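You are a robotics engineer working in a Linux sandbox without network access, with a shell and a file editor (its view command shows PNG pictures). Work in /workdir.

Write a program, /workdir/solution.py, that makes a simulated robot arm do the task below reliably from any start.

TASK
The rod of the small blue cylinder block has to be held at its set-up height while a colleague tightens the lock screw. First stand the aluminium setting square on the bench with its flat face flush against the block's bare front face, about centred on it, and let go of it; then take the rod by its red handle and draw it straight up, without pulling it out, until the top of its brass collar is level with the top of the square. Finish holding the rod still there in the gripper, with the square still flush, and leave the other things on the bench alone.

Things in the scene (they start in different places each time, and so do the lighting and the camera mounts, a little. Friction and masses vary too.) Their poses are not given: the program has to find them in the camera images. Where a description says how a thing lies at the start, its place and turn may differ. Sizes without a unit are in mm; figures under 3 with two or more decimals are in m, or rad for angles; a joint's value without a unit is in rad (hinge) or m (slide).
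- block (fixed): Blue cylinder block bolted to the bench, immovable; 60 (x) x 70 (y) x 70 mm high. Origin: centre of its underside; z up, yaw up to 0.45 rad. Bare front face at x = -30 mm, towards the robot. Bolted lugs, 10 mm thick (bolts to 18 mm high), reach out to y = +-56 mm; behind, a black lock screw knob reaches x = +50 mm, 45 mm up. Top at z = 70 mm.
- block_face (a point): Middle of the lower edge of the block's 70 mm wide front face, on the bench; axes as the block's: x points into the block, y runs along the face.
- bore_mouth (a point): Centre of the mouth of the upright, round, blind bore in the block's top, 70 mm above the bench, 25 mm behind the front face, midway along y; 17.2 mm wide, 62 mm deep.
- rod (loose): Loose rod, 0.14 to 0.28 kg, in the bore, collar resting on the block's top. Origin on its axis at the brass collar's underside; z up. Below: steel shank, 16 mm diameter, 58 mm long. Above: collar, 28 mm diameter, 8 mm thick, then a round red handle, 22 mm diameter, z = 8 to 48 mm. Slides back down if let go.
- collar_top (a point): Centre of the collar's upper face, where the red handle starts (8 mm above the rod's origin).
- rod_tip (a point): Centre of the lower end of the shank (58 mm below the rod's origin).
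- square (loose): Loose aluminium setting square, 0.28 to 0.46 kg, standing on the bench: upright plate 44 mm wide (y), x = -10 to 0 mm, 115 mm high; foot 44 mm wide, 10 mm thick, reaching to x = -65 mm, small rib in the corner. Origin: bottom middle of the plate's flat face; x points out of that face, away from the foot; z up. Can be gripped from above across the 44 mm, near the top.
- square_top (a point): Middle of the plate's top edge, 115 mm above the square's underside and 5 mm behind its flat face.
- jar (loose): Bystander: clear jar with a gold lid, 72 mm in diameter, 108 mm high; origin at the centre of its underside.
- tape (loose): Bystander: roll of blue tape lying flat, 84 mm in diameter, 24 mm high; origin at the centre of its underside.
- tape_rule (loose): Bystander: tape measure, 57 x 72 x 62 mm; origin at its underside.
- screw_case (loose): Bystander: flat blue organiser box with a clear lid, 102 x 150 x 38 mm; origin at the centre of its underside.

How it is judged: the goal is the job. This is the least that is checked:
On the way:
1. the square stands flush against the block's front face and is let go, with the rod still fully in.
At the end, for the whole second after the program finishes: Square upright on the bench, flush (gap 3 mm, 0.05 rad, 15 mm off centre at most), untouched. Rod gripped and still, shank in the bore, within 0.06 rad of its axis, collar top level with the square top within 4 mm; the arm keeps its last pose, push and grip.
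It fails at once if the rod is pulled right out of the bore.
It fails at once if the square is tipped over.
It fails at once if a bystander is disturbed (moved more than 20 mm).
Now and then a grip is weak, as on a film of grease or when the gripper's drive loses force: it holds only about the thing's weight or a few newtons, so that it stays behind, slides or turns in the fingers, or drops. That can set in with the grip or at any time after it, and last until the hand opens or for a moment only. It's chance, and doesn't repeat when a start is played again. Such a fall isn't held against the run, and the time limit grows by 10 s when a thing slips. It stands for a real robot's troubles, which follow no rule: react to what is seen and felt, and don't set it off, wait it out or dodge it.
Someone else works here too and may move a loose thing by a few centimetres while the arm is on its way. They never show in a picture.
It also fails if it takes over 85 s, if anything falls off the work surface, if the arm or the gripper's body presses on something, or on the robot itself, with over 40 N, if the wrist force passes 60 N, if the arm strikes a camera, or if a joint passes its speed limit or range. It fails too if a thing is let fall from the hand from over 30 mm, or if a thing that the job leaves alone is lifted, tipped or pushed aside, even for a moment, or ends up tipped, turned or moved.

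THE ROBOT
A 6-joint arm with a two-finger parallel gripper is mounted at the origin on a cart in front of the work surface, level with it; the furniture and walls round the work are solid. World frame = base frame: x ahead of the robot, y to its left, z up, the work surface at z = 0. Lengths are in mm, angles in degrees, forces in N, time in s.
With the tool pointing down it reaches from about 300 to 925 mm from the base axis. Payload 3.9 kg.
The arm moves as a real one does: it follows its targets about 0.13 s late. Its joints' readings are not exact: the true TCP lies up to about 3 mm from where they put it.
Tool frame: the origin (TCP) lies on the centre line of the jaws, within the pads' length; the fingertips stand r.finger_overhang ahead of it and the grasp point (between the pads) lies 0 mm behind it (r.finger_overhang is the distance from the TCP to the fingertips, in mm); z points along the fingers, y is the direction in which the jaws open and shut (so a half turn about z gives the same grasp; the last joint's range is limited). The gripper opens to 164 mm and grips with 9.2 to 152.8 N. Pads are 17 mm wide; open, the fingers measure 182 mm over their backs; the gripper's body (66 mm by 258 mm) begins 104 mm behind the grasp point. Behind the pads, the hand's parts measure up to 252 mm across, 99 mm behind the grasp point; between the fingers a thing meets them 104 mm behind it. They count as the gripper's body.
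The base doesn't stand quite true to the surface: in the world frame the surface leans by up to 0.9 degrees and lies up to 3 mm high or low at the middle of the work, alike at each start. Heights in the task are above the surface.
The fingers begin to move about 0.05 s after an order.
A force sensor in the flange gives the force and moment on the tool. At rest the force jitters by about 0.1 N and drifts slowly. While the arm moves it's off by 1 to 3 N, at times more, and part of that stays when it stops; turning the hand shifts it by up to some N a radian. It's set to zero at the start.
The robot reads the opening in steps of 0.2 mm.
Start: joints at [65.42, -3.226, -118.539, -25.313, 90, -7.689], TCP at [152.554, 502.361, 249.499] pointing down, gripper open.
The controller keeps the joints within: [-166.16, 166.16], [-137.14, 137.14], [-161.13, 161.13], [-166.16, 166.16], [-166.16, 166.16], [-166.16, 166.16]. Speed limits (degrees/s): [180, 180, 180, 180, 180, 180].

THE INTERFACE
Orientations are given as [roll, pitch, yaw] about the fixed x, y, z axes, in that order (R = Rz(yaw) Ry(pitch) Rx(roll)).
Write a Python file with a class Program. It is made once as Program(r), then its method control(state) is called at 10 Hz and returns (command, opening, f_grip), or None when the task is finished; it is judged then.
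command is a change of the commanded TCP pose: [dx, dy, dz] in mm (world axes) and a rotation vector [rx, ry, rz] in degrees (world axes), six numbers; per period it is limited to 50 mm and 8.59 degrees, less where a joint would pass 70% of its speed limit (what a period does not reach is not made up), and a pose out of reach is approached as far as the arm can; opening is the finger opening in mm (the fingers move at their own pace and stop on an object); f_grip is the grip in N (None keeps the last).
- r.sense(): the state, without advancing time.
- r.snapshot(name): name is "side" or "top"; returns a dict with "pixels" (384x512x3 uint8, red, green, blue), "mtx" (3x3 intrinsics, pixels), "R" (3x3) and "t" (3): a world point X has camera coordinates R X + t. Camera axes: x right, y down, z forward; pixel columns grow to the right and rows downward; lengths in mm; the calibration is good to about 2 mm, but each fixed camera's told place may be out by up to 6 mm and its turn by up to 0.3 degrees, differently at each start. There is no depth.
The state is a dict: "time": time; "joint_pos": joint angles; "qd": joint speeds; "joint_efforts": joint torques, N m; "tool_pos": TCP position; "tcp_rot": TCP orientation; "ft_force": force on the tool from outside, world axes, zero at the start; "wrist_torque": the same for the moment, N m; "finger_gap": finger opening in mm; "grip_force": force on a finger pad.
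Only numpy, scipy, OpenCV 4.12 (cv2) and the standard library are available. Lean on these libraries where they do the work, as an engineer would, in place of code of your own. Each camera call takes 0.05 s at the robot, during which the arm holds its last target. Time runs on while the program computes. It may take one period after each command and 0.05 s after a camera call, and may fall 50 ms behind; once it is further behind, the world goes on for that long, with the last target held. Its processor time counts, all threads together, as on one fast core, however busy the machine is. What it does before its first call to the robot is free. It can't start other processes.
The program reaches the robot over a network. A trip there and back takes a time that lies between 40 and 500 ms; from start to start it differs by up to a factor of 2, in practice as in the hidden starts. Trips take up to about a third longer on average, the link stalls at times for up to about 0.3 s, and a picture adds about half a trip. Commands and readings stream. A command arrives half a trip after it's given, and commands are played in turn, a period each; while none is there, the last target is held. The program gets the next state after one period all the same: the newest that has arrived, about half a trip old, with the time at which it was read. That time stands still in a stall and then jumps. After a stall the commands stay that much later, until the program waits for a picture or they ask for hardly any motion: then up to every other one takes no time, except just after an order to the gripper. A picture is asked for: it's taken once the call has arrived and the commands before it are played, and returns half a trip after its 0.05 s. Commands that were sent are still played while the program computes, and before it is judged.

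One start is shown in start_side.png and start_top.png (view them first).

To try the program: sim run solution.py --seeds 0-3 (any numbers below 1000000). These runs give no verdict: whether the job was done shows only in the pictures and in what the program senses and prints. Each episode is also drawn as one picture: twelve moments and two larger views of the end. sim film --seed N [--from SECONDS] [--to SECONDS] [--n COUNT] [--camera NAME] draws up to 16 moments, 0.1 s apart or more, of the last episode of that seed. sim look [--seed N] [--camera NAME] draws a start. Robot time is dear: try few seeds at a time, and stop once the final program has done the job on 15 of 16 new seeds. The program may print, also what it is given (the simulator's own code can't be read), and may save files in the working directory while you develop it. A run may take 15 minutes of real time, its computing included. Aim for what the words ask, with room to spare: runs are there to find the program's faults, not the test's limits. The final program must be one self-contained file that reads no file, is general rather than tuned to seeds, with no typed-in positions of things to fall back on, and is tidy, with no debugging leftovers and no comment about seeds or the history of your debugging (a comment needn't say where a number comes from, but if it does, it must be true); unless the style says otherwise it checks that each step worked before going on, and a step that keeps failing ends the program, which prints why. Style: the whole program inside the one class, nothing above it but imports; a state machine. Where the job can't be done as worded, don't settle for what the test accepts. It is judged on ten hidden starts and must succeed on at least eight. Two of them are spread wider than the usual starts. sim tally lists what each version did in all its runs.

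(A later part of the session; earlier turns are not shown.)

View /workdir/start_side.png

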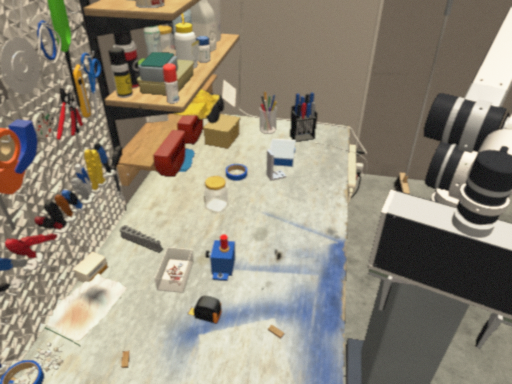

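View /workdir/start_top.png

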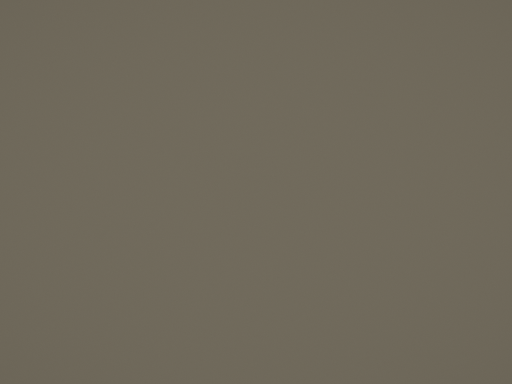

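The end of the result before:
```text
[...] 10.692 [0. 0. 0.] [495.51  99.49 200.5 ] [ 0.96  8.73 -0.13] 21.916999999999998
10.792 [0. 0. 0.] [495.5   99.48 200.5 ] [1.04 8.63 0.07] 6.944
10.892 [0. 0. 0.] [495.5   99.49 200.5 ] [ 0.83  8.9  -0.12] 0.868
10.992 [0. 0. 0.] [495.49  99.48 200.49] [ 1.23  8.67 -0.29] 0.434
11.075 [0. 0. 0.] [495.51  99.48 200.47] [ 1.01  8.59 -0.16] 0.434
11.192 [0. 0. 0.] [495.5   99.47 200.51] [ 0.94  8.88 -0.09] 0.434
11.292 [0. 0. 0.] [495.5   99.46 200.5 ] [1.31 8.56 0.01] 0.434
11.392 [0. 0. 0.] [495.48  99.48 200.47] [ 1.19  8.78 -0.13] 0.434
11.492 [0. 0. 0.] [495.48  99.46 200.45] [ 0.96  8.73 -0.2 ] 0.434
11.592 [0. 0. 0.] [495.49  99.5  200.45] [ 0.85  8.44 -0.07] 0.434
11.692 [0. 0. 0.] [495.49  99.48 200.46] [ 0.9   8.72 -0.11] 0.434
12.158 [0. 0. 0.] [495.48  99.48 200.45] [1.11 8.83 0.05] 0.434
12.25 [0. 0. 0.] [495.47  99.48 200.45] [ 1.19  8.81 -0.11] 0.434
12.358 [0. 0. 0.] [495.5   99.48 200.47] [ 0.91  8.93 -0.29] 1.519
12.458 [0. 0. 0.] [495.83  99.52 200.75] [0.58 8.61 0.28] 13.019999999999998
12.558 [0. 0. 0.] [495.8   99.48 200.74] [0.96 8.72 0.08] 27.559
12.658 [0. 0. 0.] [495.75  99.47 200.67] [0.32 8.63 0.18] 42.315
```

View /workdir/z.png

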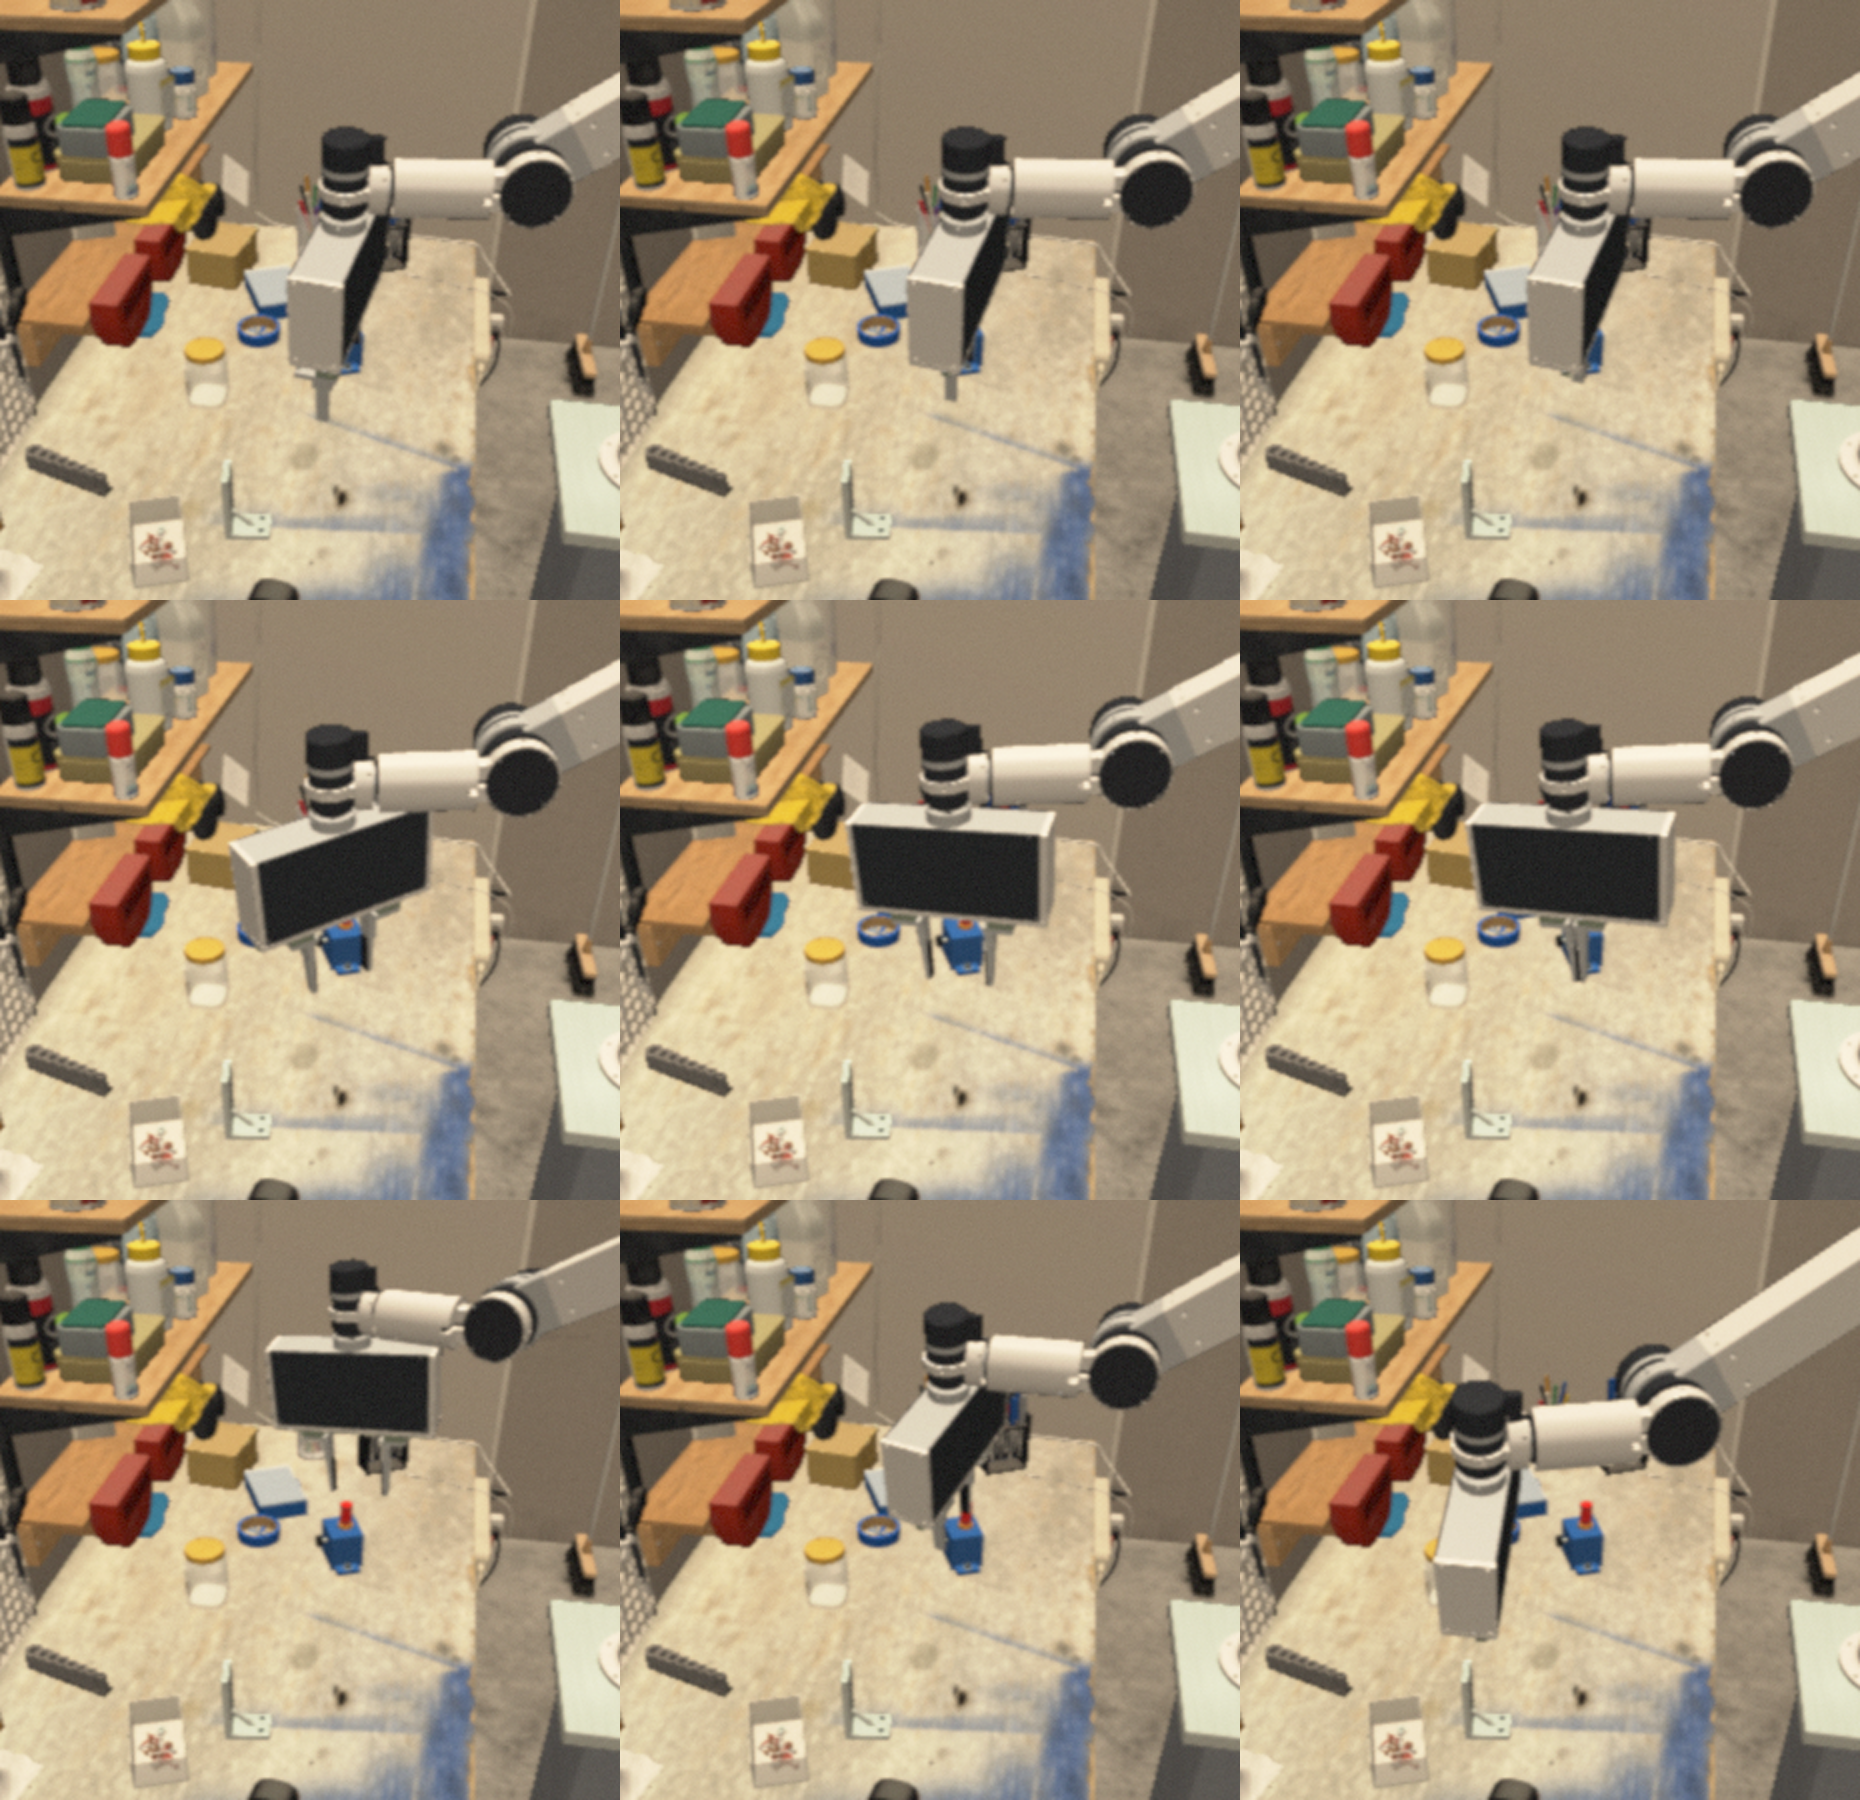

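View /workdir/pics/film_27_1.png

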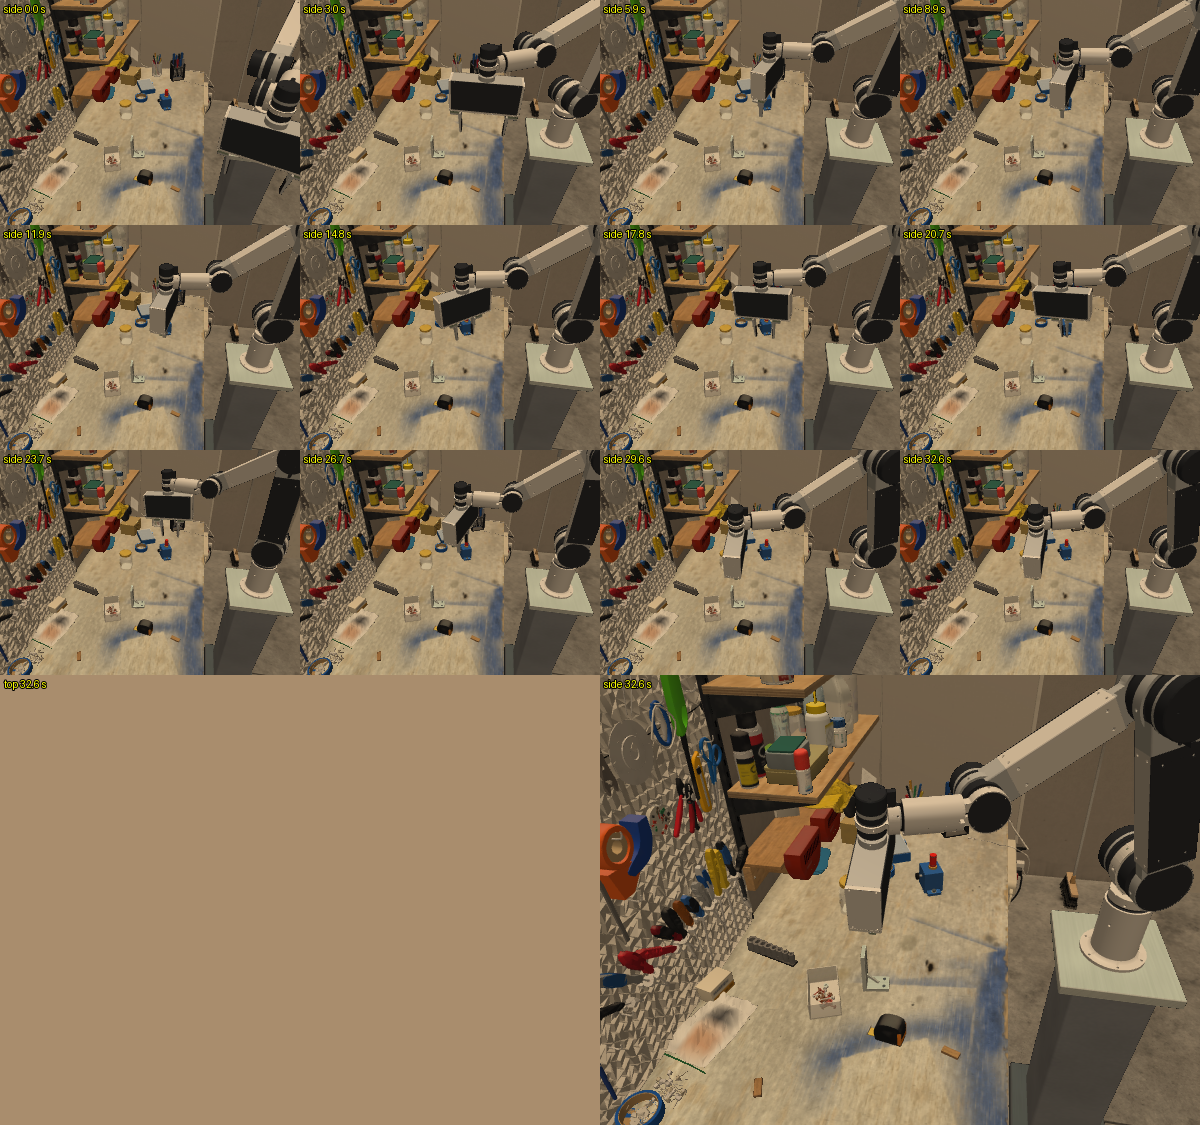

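```bash
cd /workdir; cat > per.py <<'E'
import cv2, numpy as np
from scipy.optimize import least_squares, approx_fprime
from scipy.spatial.transform import Rotation
from scipy import ndimage
class P:
    BLUR=0.85; FINE=6
    def __init__(s, rib=(26,26,2.5), hole=(-52,11,3.2), lug=20, knob=(42,10), bolt=(46,8,5)):
        s.plane=np.zeros(3)
        s.mk(rib,hole,lug,knob,bolt)
    @staticmethod
    def prism(name, outline, lo, hi, axes=(0,1,2)):
        """faces (label, corners, normal) of a convex prism"""
        o=np.array(outline,float); n=len(o); inv=np.argsort(axes)
        a=np.c_[o,np.full(n,lo)][:,inv]; b=np.c_[o,np.full(n,hi)][:,inv]
        mid=(a.mean(0)+b.mean(0))/2
        out=[]
        for k,f in enumerate([a,b]+[np.array([a[i-1],a[i],b[i],b[i-1]]) for i in range(n)]):
            nn=np.cross(f[1]-f[0],f[2]-f[1]); nn/=np.linalg.norm(nn); nn*=np.sign(nn@(f[0]-mid))
            out.append(((name,'round') if n>4 and k>1 else (name,*np.round(nn).astype(int)),f,nn))
        return out
    def box(s,name,x,y,z):
        return s.prism(name,[(x[0],y[0]),(x[1],y[0]),(x[1],y[1]),(x[0],y[1])],*z)
    def cyl(s,name,c,r,span,axes=(0,1,2)):
        a=np.arange(12)*np.pi/6
        return s.prism(name,np.c_[np.cos(a),np.sin(a)]*r*1.02+c,*span,axes)
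    def mk(s,rib,hole,lug,knob,bolt):
        foot=s.box('alu',(-65,0),(-22,22),(0,10))
        for y in (-hole[1],hole[1]): foot+=s.cyl('hole',(hole[0],y),hole[2],(9.9,10))[1:2]
        plate=s.box('alu',(-10,0),(-22,22),(10,115))
        r=s.prism('alu',[(-10,10),(-10-rib[0],10),(-10,10+rib[1])],-rib[2],rib[2],(0,2,1))
        s.sq=lambda eye: foot+(r+plate if eye[0]>-10 else plate+r)
        body=s.box('blue',(-30,30),(-35,35),(0,70))
        lugs=[s.box('blue',(-lug,lug),sorted((35*k,56*k)),(0,10))+s.cyl('washer',(0,bolt[0]*k),bolt[1],(10,12))+s.cyl('bolt',(0,bolt[0]*k),bolt[2],(12,18)) for k in (-1,1)]
        kn=s.cyl('steel',(0,45),4,(30,knob[0]),(1,2,0))+s.cyl('knob',(0,45),knob[1],(knob[0],50),(1,2,0))
        s.bl=lambda eye,h=0: lugs[0]+(kn+body if eye[0]<30 else body+kn)+lugs[1]+s.rod(h)
        s._rod={}
    def rod(s,h):
        if h not in s._rod: s._rod[h]=s.cyl('shank',(-5,0),8,(69.9,70+h))+s.cyl('brass',(-5,0),14,(70+h,78+h))+s.cyl('red',(-5,0),11,(78+h,118+h))
        return s._rod[h]
    def setcam(s,d): s.K,s.R,s.t=d['mtx'],d['R'],d['t']
    def project(s,X):
        c=(X@s.R.T+s.t)@s.K.T
        return c[...,:2]/c[...,2:]
    def eye(s): return -s.R.T@s.t
    def ground(s,uv,z=0):
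        d=np.r_[uv,1]@np.linalg.inv(s.K).T@s.R; e=s.eye()
        return e+d*(z-e[2])/d[2]
    def frame(s,p):
        c,n=np.cos(np.radians(p[2])),np.sin(np.radians(p[2]))
        return np.array([[c,-n,0],[n,c,0],[0,0,1]]),np.array([p[0],p[1],0])
    def polys(s,model,p):
        R,o=s.frame(p); e=(s.eye()-o)@R
        F=[(l,f) for l,f,n in model(e) if n@(e-f[0])>0]
        uv=s.project(np.vstack([f for _,f in F])@R.T+o)
        return list(zip([l for l,_ in F],np.split(uv,np.cumsum([len(f) for _,f in F])[:-1])))
    def roi(s,polys,m):
        a=np.vstack([q for _,q in polys])
        lo=np.maximum(np.floor(a.min(0)-m),0).astype(int); hi=np.minimum(np.ceil(a.max(0)+m+1),(512,384)).astype(int)
        return np.s_[lo[1]:hi[1],lo[0]:hi[0]]
    def cover(s,polys,roi,fine=None):
        S=fine or s.FINE; h,w=roi[0].stop-roi[0].start,roi[1].stop-roi[1].start
        lab=np.zeros((h*S,w*S),np.uint8); names={None:0}
        for l,q in polys:
            q=(q-(roi[1].start,roi[0].start)+.5)*S-.5
            cv2.fillConvexPoly(lab,np.round(q*16).astype(np.int32),names.setdefault(l,len(names)),shift=4)
        C=np.dstack([cv2.resize(cv2.compare(lab,k,cv2.CMP_EQ),(w,h),interpolation=cv2.INTER_AREA) for k in range(len(names))]).astype(np.float32)/255
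        return cv2.GaussianBlur(C,(7,7),s.BLUR),list(names)
    def fit(s,im,model,p,rounds=2,dbg=False):
        p=np.array(p,float)
        for _ in range(rounds):
            po=s.polys(model,p); roi=s.roi(po,7); I=im[roi]
            C,_=s.cover(po,roi); sil=C[...,0]<.93
            bg=cv2.inpaint(I.astype(np.uint8),sil.astype(np.uint8),2,cv2.INPAINT_TELEA).astype(np.float32)
            use=ndimage.binary_dilation(sil,iterations=2)
            y,b=I[use],bg[use]
            def res(q,full=False):
                C=s.cover(s.polys(model,q),roi)[0][use]
                A=C[:,1:]; z=y-C[:,:1]*b
                col=np.linalg.solve(A.T@A+.02*np.eye(A.shape[1]),A.T@z+.02*y.mean(0))
                return (z-A@col).ravel().astype(float)
            r=least_squares(res,p,lambda q:approx_fprime(q,res,(.6,.9,1.2)),loss='soft_l1',f_scale=6,x_scale=(1,1.5,2),max_nfev=8,xtol=1e-4,ftol=2e-3)
            p=r.x
        rr=res(p); gain=1-np.mean(np.abs(rr))/np.mean(np.abs(y-b))
        if dbg:
            M=bg.copy(); M[use]=y-rr.reshape(-1,3); return p,gain,rr.std(),I,M
        return p,gain,rr.std()
    def find_block(s,im):
        r,g,b=cv2.split(im)
        red=(r-np.maximum(g,b))/(r+20); blue=(b-r)/(b+20)
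        xs,ys=np.meshgrid(np.arange(300,800,3.),np.arange(-500,400,4.))
        def at(m,dx,dy,z):
            uv=s.project(np.dstack([xs+dx,ys+dy,0*xs+z])).astype(np.float32)
            return cv2.remap(m,uv,None,cv2.INTER_LINEAR)
        red=cv2.GaussianBlur(red,(0,0),1.2); blue=np.minimum(blue,.3)
        sc=np.min([at(red,0,0,z) for z in (92,105,118)],0)+np.min([at(blue,*q) for q in ((-15,25,35),(20,25,35),(0,25,55))],0)
        i=np.unravel_index(sc.argmax(),sc.shape)
        c=[]
        for yaw in (-22,0,22):
            c.append(s.fit(im,s.bl,(xs[i]+5,ys[i],yaw),1))
        p=max(c,key=lambda k:k[1])[0]
        return s.fit(im,s.bl,p,2,True)+(sc.max(),)
    def square_candidates(s,im,xr=(330,730),yr=(-450,350),n=6):
        """correlate edge templates"""
        g=cv2.cvtColor(im,cv2.COLOR_RGB2GRAY); g=np.log(g+10)
        gx,gy=cv2.Sobel(g,cv2.CV_32F,1,0,ksize=3,scale=1/8),cv2.Sobel(g,cv2.CV_32F,0,1,ksize=3,scale=1/8)
        def soft(gx,gy,k):
            m=np.sqrt(gx*gx+gy*gy+k*k); return np.dstack([gx/m,gy/m])
        G=soft(gx,gy,.025)
        out=[]
        for x in np.arange(xr[0]+50,xr[1],100):
          for y in np.arange(yr[0]+80,yr[1],160):
            c=s.project(np.array([x,y,0.])); ext=np.abs(s.project(np.array([[x+50,y+80,0],[x-50,y+80,0.]]))-c).max(0).astype(int)+2
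            for yaw in range(-90,91,12):
                po=s.polys(s.sq,(x,y,yaw)); roi=s.roi(po,3)
                C,names=s.cover(po,roi,2)
                shade=np.array([0 if l is None else -.3 if l[0]=='hole' else .15 if l[-1]==1 else -.4 for l in names],np.float32)
                t=C@shade
                T=soft(cv2.Sobel(t,cv2.CV_32F,1,0,scale=1/8),cv2.Sobel(t,cv2.CV_32F,0,1,scale=1/8),.025)
                v0,u0=max(roi[0].start-ext[1],0),max(roi[1].start-ext[0],0)
                m=cv2.matchTemplate(G[v0:roi[0].stop+ext[1],u0:roi[1].stop+ext[0]],T,cv2.TM_CCORR_NORMED)
                _,sc,_,(u,v)=cv2.minMaxLoc(m)
                out.append((sc,*s.ground(c+(u+u0-roi[1].start,v+v0-roi[0].start))[:2],yaw))
        out.sort(reverse=True); keep=[]
        for o in out:
            if all(np.hypot(o[1]-k[1],o[2]-k[2])>25 for k in keep): keep.append(o)
            if len(keep)==n: break
        return keep
E
cat > t1.py <<'E'
import pickle,time,numpy as np,cv2
from per import P
cv2.setNumThreads(1)
np.set_printoptions(precision=2,suppress=True,linewidth=200)
s=P(); T=[];res={}
for n in range(24):
    d=pickle.load(open('data/s%03d.pkl'%n,'rb')); s.setcam(d[0]); im=d[0]['pixels'].astype(np.float32)
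    t=time.time(); b=s.find_block(im); t1=time.time(); c=s.square_candidates(im,n=3); t2=time.time()
    f=[s.fit(im,s.sq,k[1:],2,True) for k in c]
    print(n,'B',b[0],'%.2f %.1f %.2f'%(b[1],b[2],b[5]),'S',np.array([k[0] for k in c]),np.array([k[1] for k in f]),np.array(c[0][1:]),f[0][0],'%.1f | %.2f %.2f %.2f'%(f[0][2],t1-t,t2-t1,time.time()-t2))
    res[n]=(b[0],f[0][0])
    row=[]
    for I in (b[3],b[4],f[0][3],f[0][4]):
        o=np.zeros((66,50,3),np.uint8); I=np.clip(I[:66,:50],0,255); o[:I.shape[0],:I.shape[1]]=I; row.append(o)
    T.append(np.hstack(row))
pickle.dump(res,open('res.pkl','wb'))
cv2.imwrite('z.png',cv2.resize(np.vstack([np.hstack(T[i:i+3]) for i in range(0,24,3)])[...,::-1],None,fx=3.2,fy=3.2,interpolation=cv2.INTER_CUBIC))
E
OMP_NUM_THREADS=1 python3 t1.py
```

View /workdir/z.png

```text
0 B [673.34 241.99 -24.73] 0.91 9.6 0.97 S [0.54 0.45 0.37] [0.69 0.18 0.46] [ 560.32 -136.71   18.  ] [ 562.53 -139.93   12.68] 9.3 | 1.02 0.58 0.12
1 B [ 524.81 -221.59   20.89] 0.92 8.4 0.90 S [0.62 0.39 0.39] [0.66 0.01 0.5 ] [638.76 233.24   6.  ] [636.75 236.65   7.78] 11.1 | 0.51 0.53 0.17
2 B [575.54 228.49 -22.18] 0.91 10.2 0.99 S [0.59 0.49 0.4 ] [0.76 0.28 0.24] [ 574.85 -128.97  -30.  ] [ 576.68 -134.63  -30.57] 6.8 | 0.97 0.57 0.19
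3 B [ 533.47 -237.99    3.91] 0.91 7.8 0.89 S [0.61 0.48 0.42] [0.8  0.55 0.6 ] [558.73  75.51 -18.  ] [561.35  73.94 -20.29] 10.6 | 0.62 0.44 0.16
4 B [610.18  89.13 -20.43] 0.92 8.6 0.75 S [0.74 0.43 0.42] [0.76 0.4  0.47] [ 642.12 -160.44  -18.  ] [ 642.69 -161.11  -14.54] 9.4 | 0.54 0.43 0.13
5 B [ 432.93 -245.76   -8.9 ] 0.89 11.4 0.86 S [0.61 0.43 0.38] [0.78 0.18 0.62] [529.35 155.44 -18.  ] [532.17 154.51 -21.11] 13.4 | 0.44 0.44 0.20
6 B [520.89 233.3   -5.98] 0.91 8.9 0.95 S [0.61 0.43 0.39] [0.66 0.08 0.15] [ 567.25 -118.56    6.  ] [ 567.56 -118.64    3.87] 11.5 | 0.58 0.45 0.17
7 B [586.55 -74.46 -12.7 ] 0.92 8.5 0.77 S [0.61 0.4  0.4 ] [ 0.65 -0.29  0.58] [630.64 122.51   6.  ] [630.45 125.42   9.54] 12.9 | 0.44 0.45 0.14
8 B [443.71 311.23  13.63] 0.93 5.8 0.71 S [0.65 0.39 0.39] [ 0.66  0.62 -0.04] [ 554.17 -112.3     6.  ] [ 554.44 -110.44    8.15] 11.1 | 1.13 0.63 0.24
9 B [508.33 -24.43  12.86] 0.91 9.0 0.68 S [0.62 0.41 0.4 ] [0.62 0.52 0.03] [616.17  93.95  18.  ] [618.65  91.95  14.01] 12.6 | 0.60 0.46 0.13
10 B [555.44 104.19 -18.13] 0.93 5.0 0.35 S [0.61 0.44 0.42] [0.58 0.45 0.09] [ 471.7  -267.38    6.  ] [ 472.99 -272.74    4.29] 9.9 | 0.56 0.44 0.14
11 B [470.65 247.14 -24.53] 0.92 5.4 0.84 S [0.49 0.4  0.38] [0.3  0.62 0.6 ] [ 773.6  -438.47   90.  ] [ 772.28 -448.31  110.21] 20.8 | 0.65 0.51 0.20
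12 B [ 537.39 -204.07  -14.12] 0.91 9.9 0.86 S [0.52 0.39 0.39] [0.78 0.61 0.59] [475.19 122.22 -18.  ] [477.37 119.02 -23.29] 12.7 | 0.53 0.43 0.19
13 B [475.28 -99.98 -10.89] 0.92 8.1 0.94 S [0.57 0.4  0.37] [ 0.83  0.14 -0.58] [518.67 176.7  -42.  ] [516.65 171.16 -46.4 ] 8.0 | 0.48 0.44 0.25
14 B [624.05 -91.97  17.29] 0.91 8.4 0.94 S [0.52 0.39 0.39] [ 0.67 -0.08  0.48] [569.92 194.89   6.  ] [570.69 198.85   9.67] 11.5 | 0.96 0.64 0.31
15 B [661.03 237.23 -23.43] 0.91 11.3 0.96 S [0.49 0.4  0.39] [0.65 0.21 0.48] [ 614.6  -191.89    6.  ] [ 615.4 -191.3    6. ] 11.7 | 1.17 0.71 0.15
16 B [ 641.36 -101.02   -5.76] 0.90 12.7 0.90 S [0.68 0.4  0.38] [0.88 0.61 0.63] [488.23 271.5   54.  ] [487.   269.49  52.06] 8.9 | 0.38 0.49 0.16
17 B [550.05 140.12  -5.46] 0.92 7.7 0.99 S [0.56 0.45 0.38] [0.66 0.13 0.47] [ 530.39 -133.39   18.  ] [ 529.05 -134.18   13.18] 9.7 | 0.62 0.45 0.15
18 B [ 485.98 -218.06  -19.47] 0.90 9.8 0.91 S [0.59 0.42 0.38] [0.76 0.5  0.5 ] [520.72 220.2   18.  ] [516.77 223.04  20.97] 10.7 | 0.62 0.44 0.15
19 B [500.95 -43.99 -20.32] 0.91 8.7 0.93 S [0.68 0.41 0.37] [0.7  0.14 0.59] [645.91 211.27   6.  ] [644.29 212.89   7.05] 10.7 | 0.50 0.48 0.16
20 B [ 443.4  -148.71   -0.15] 0.91 9.4 0.89 S [0.64 0.49 0.46] [0.86 0.55 0.65] [599.26 196.4   42.  ] [596.95 199.34  44.64] 6.5 | 0.50 0.46 0.19
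21 B [515.54 201.88 -21.22] 0.90 12.1 0.96 S [0.68 0.43 0.41] [0.83 0.04 0.4 ] [ 542.1  -126.38  -42.  ] [ 544.26 -128.16  -38.11] 9.5 | 0.78 0.53 0.17
22 B [ 418.63 -173.07    6.84] 0.92 5.8 0.63 S [0.56 0.4  0.4 ] [0.68 0.03 0.53] [635.8 181.   30. ] [639.47 176.37  22.64] 9.8 | 0.60 0.57 0.24
23 B [647.54 160.48 -19.02] 0.91 7.2 0.99 S [0.49 0.41 0.4 ] [0.42 0.29 0.07] [ 766.97 -466.69   90.  ] [ 762.39 -466.05  109.32] 20.3 | 0.68 0.68 0.17
```

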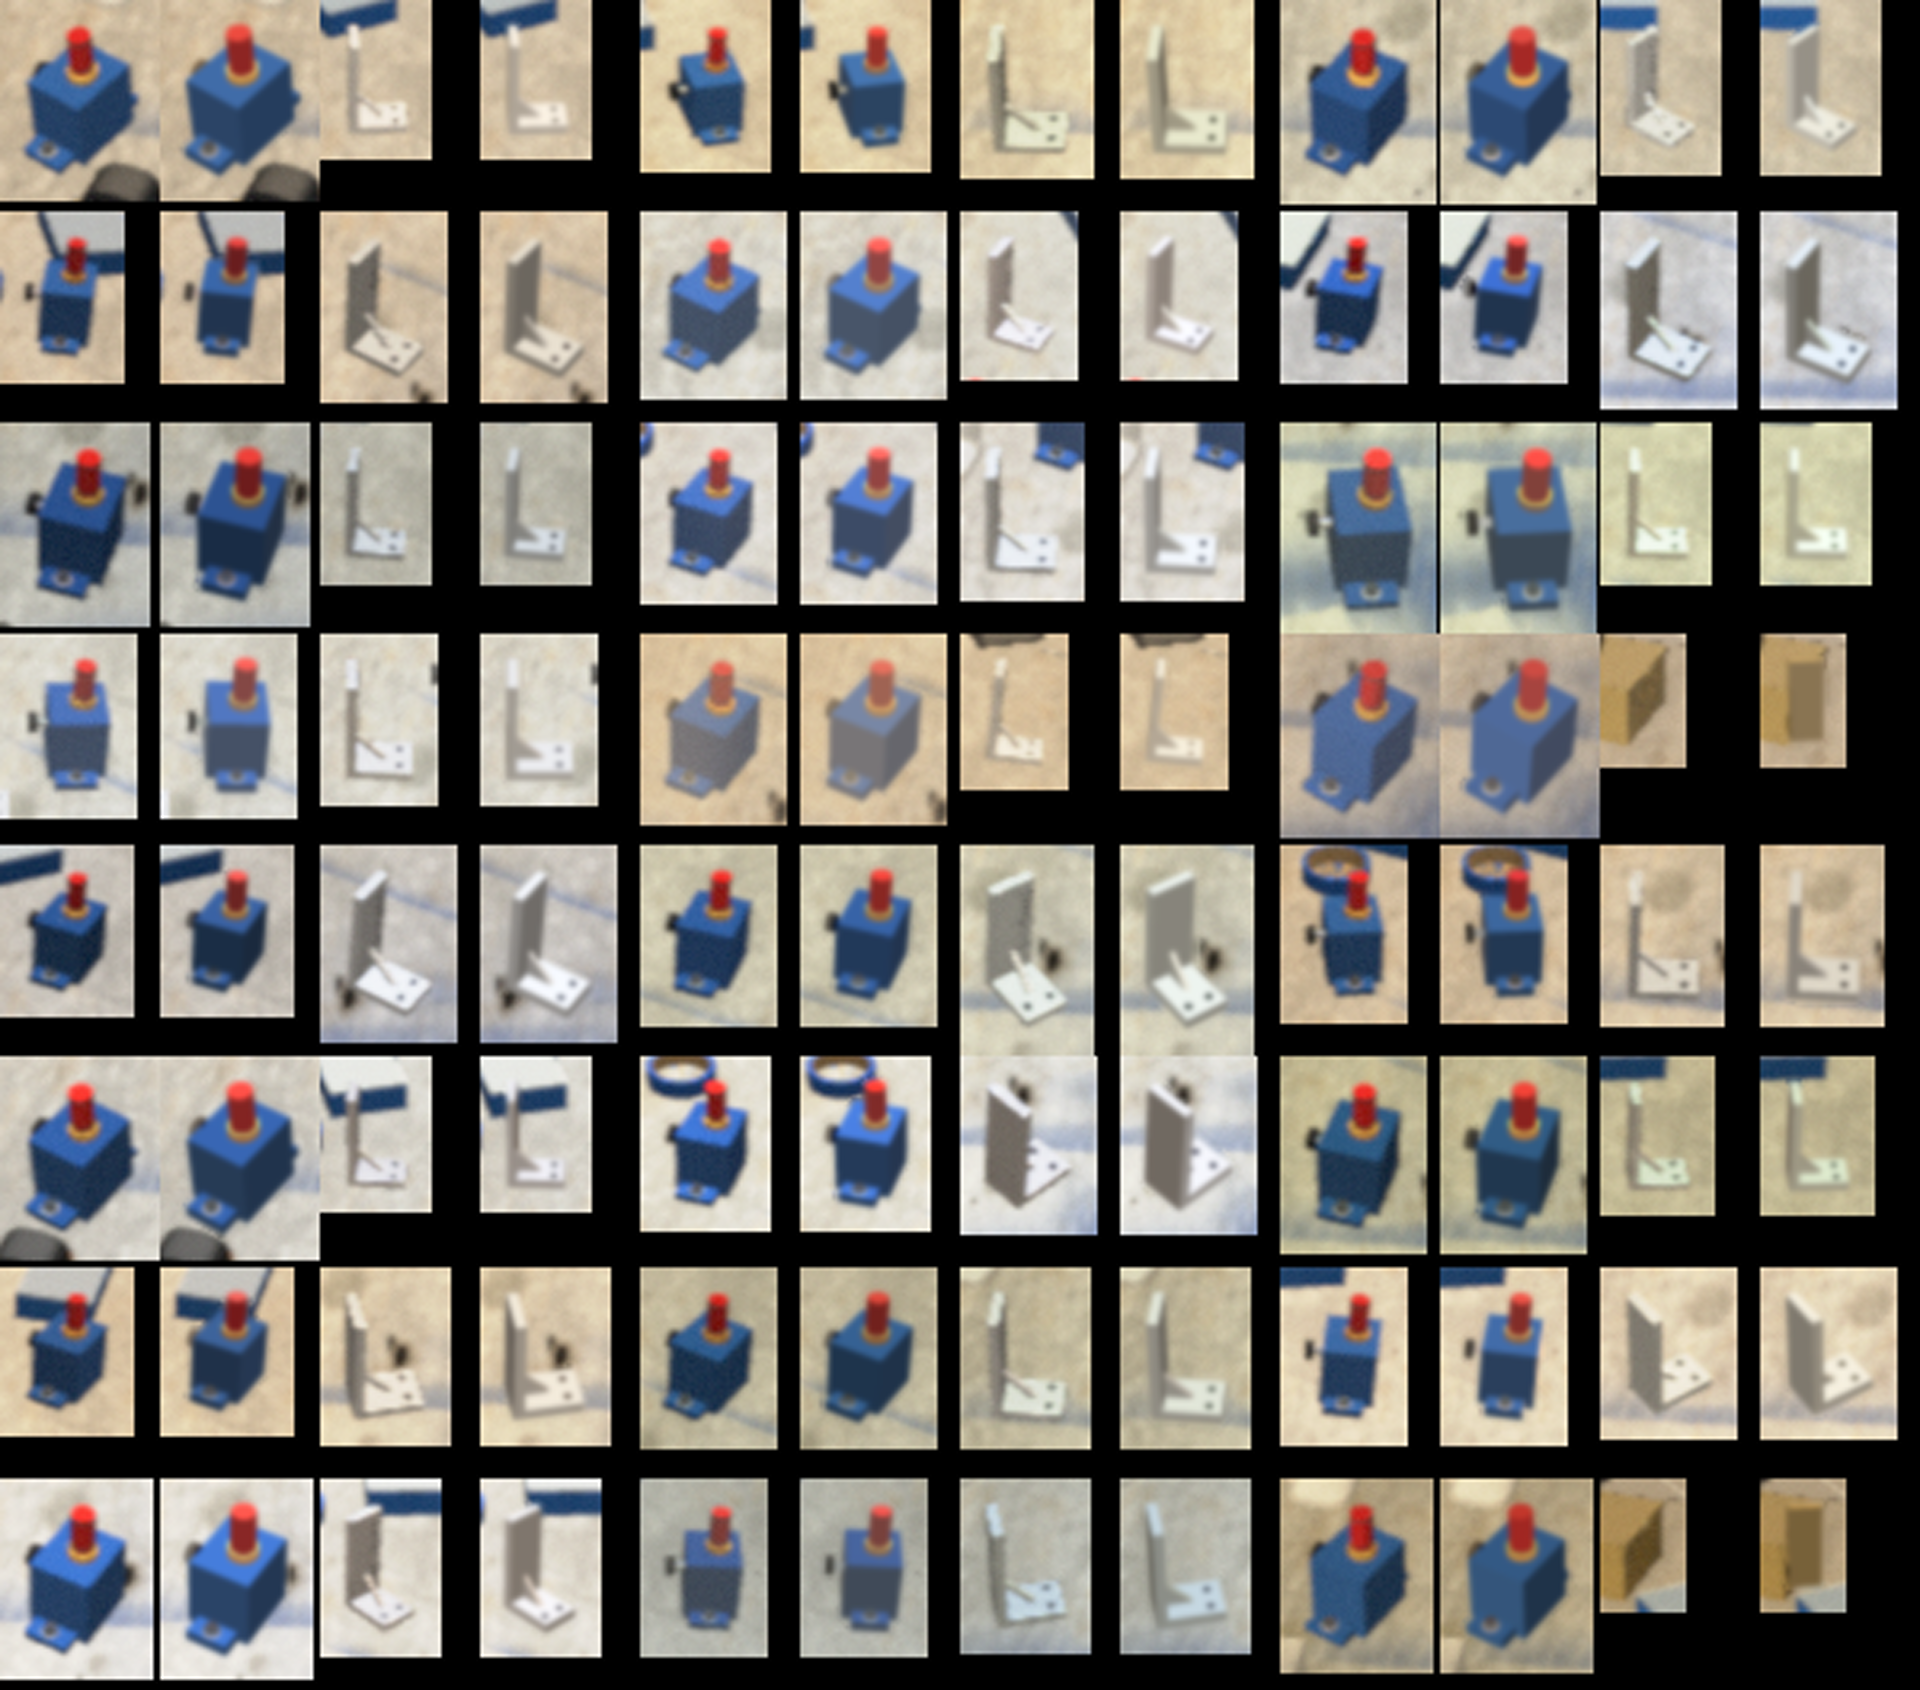

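```bash
cd /workdir; python3 - <<'E'
import re
t=open('per.py').read()
t=t.replace("r=s.prism('alu',[(-10,10),(-10-rib[0],10),(-10,10+rib[1])],-rib[2],rib[2],(0,2,1))","r=s.prism('rib',[(-10-rib[0]+rib[3],10),(-10-rib[0],10),(-10,10+rib[1]),(-10,10+rib[1]-rib[3])],-rib[2],rib[2],(0,2,1))").replace("rib=(26,26,2.5)","rib=(26,26,2.5,6)")
open('per.py','w').write(t)
E
cat > t2.py <<'E'
import pickle,time,numpy as np,cv2,sys
from per import P
from multiprocessing import Pool
cv2.setNumThreads(1)
np.set_printoptions(precision=2,suppress=True,linewidth=200)
res=pickle.load(open('res.pkl','rb'))
def ev(a):
    n,v,which=a
    s=P(rib=v[1:5],hole=v[5:8],lug=v[8],knob=v[9:11],bolt=v[11:14]); s.BLUR=v[0]
    d=pickle.load(open('data/s%03d.pkl'%n,'rb')); s.setcam(d[0]); im=np.mean([x['pixels'] for x in d],0).astype(np.float32)
    return s.fit(im,s.sq if which else s.bl,res[n][which],1)[2]
v=np.array([.85,26,26,2.5,6,-52,11,3.2,20,42,10,46,8,5.]); st=np.array([.08,2,2,.7,1.5,1.5,1,.5,1.5,1.5,1,1,1,1])
N=[0,1,2,3,5,6,7,9,12,13,14,18,19,20,21,22]
with Pool(4) as p:
  f=lambda v,w:np.mean(p.map(ev,[(n,v,w) for n in N]))
  for w,idx in ((1,range(8)),(0,range(8,14))):
    best=f(v,w)
    for it in range(3):
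      for i in idx:
        for sg in (1,-1):
          while True:
            u=v.copy();u[i]+=sg*st[i]/(1+it*.5);c=f(u,w)
            if c<best: best,v=c,u
            else: break
      print(w,best,v,flush=True)
E
OMP_NUM_THREADS=1 python3 t2.py
```

View /workdir/m3.png

```text
1 6.097565474047628 [  0.85  30.    30.     2.5    4.5  -52.    12.     3.7   20.    42.    10.    46.     8.     5.  ]
1 6.0688911029181085 [  0.85  30.    30.     2.97   4.5  -52.    11.33   3.7   20.    42.    10.    46.     8.     5.  ]
1 6.062194755382044 [  0.85  30.    31.     2.97   4.5  -52.    11.33   3.7   20.    42.    10.    46.     8.     5.  ]
0 8.839303906283122 [  0.85  30.    31.     2.97   4.5  -52.    11.33   3.7   18.5   42.     9.    50.    13.     8.  ]
0 8.823924249551231 [  0.85  30.    31.     2.97   4.5  -52.    11.33   3.7   18.5   42.     9.67  50.    14.33   7.33]
0 8.817197383958376 [  0.85  30.    31.     2.97   4.5  -52.    11.33   3.7   18.5   42.     9.67  49.5   14.33   7.33]
```

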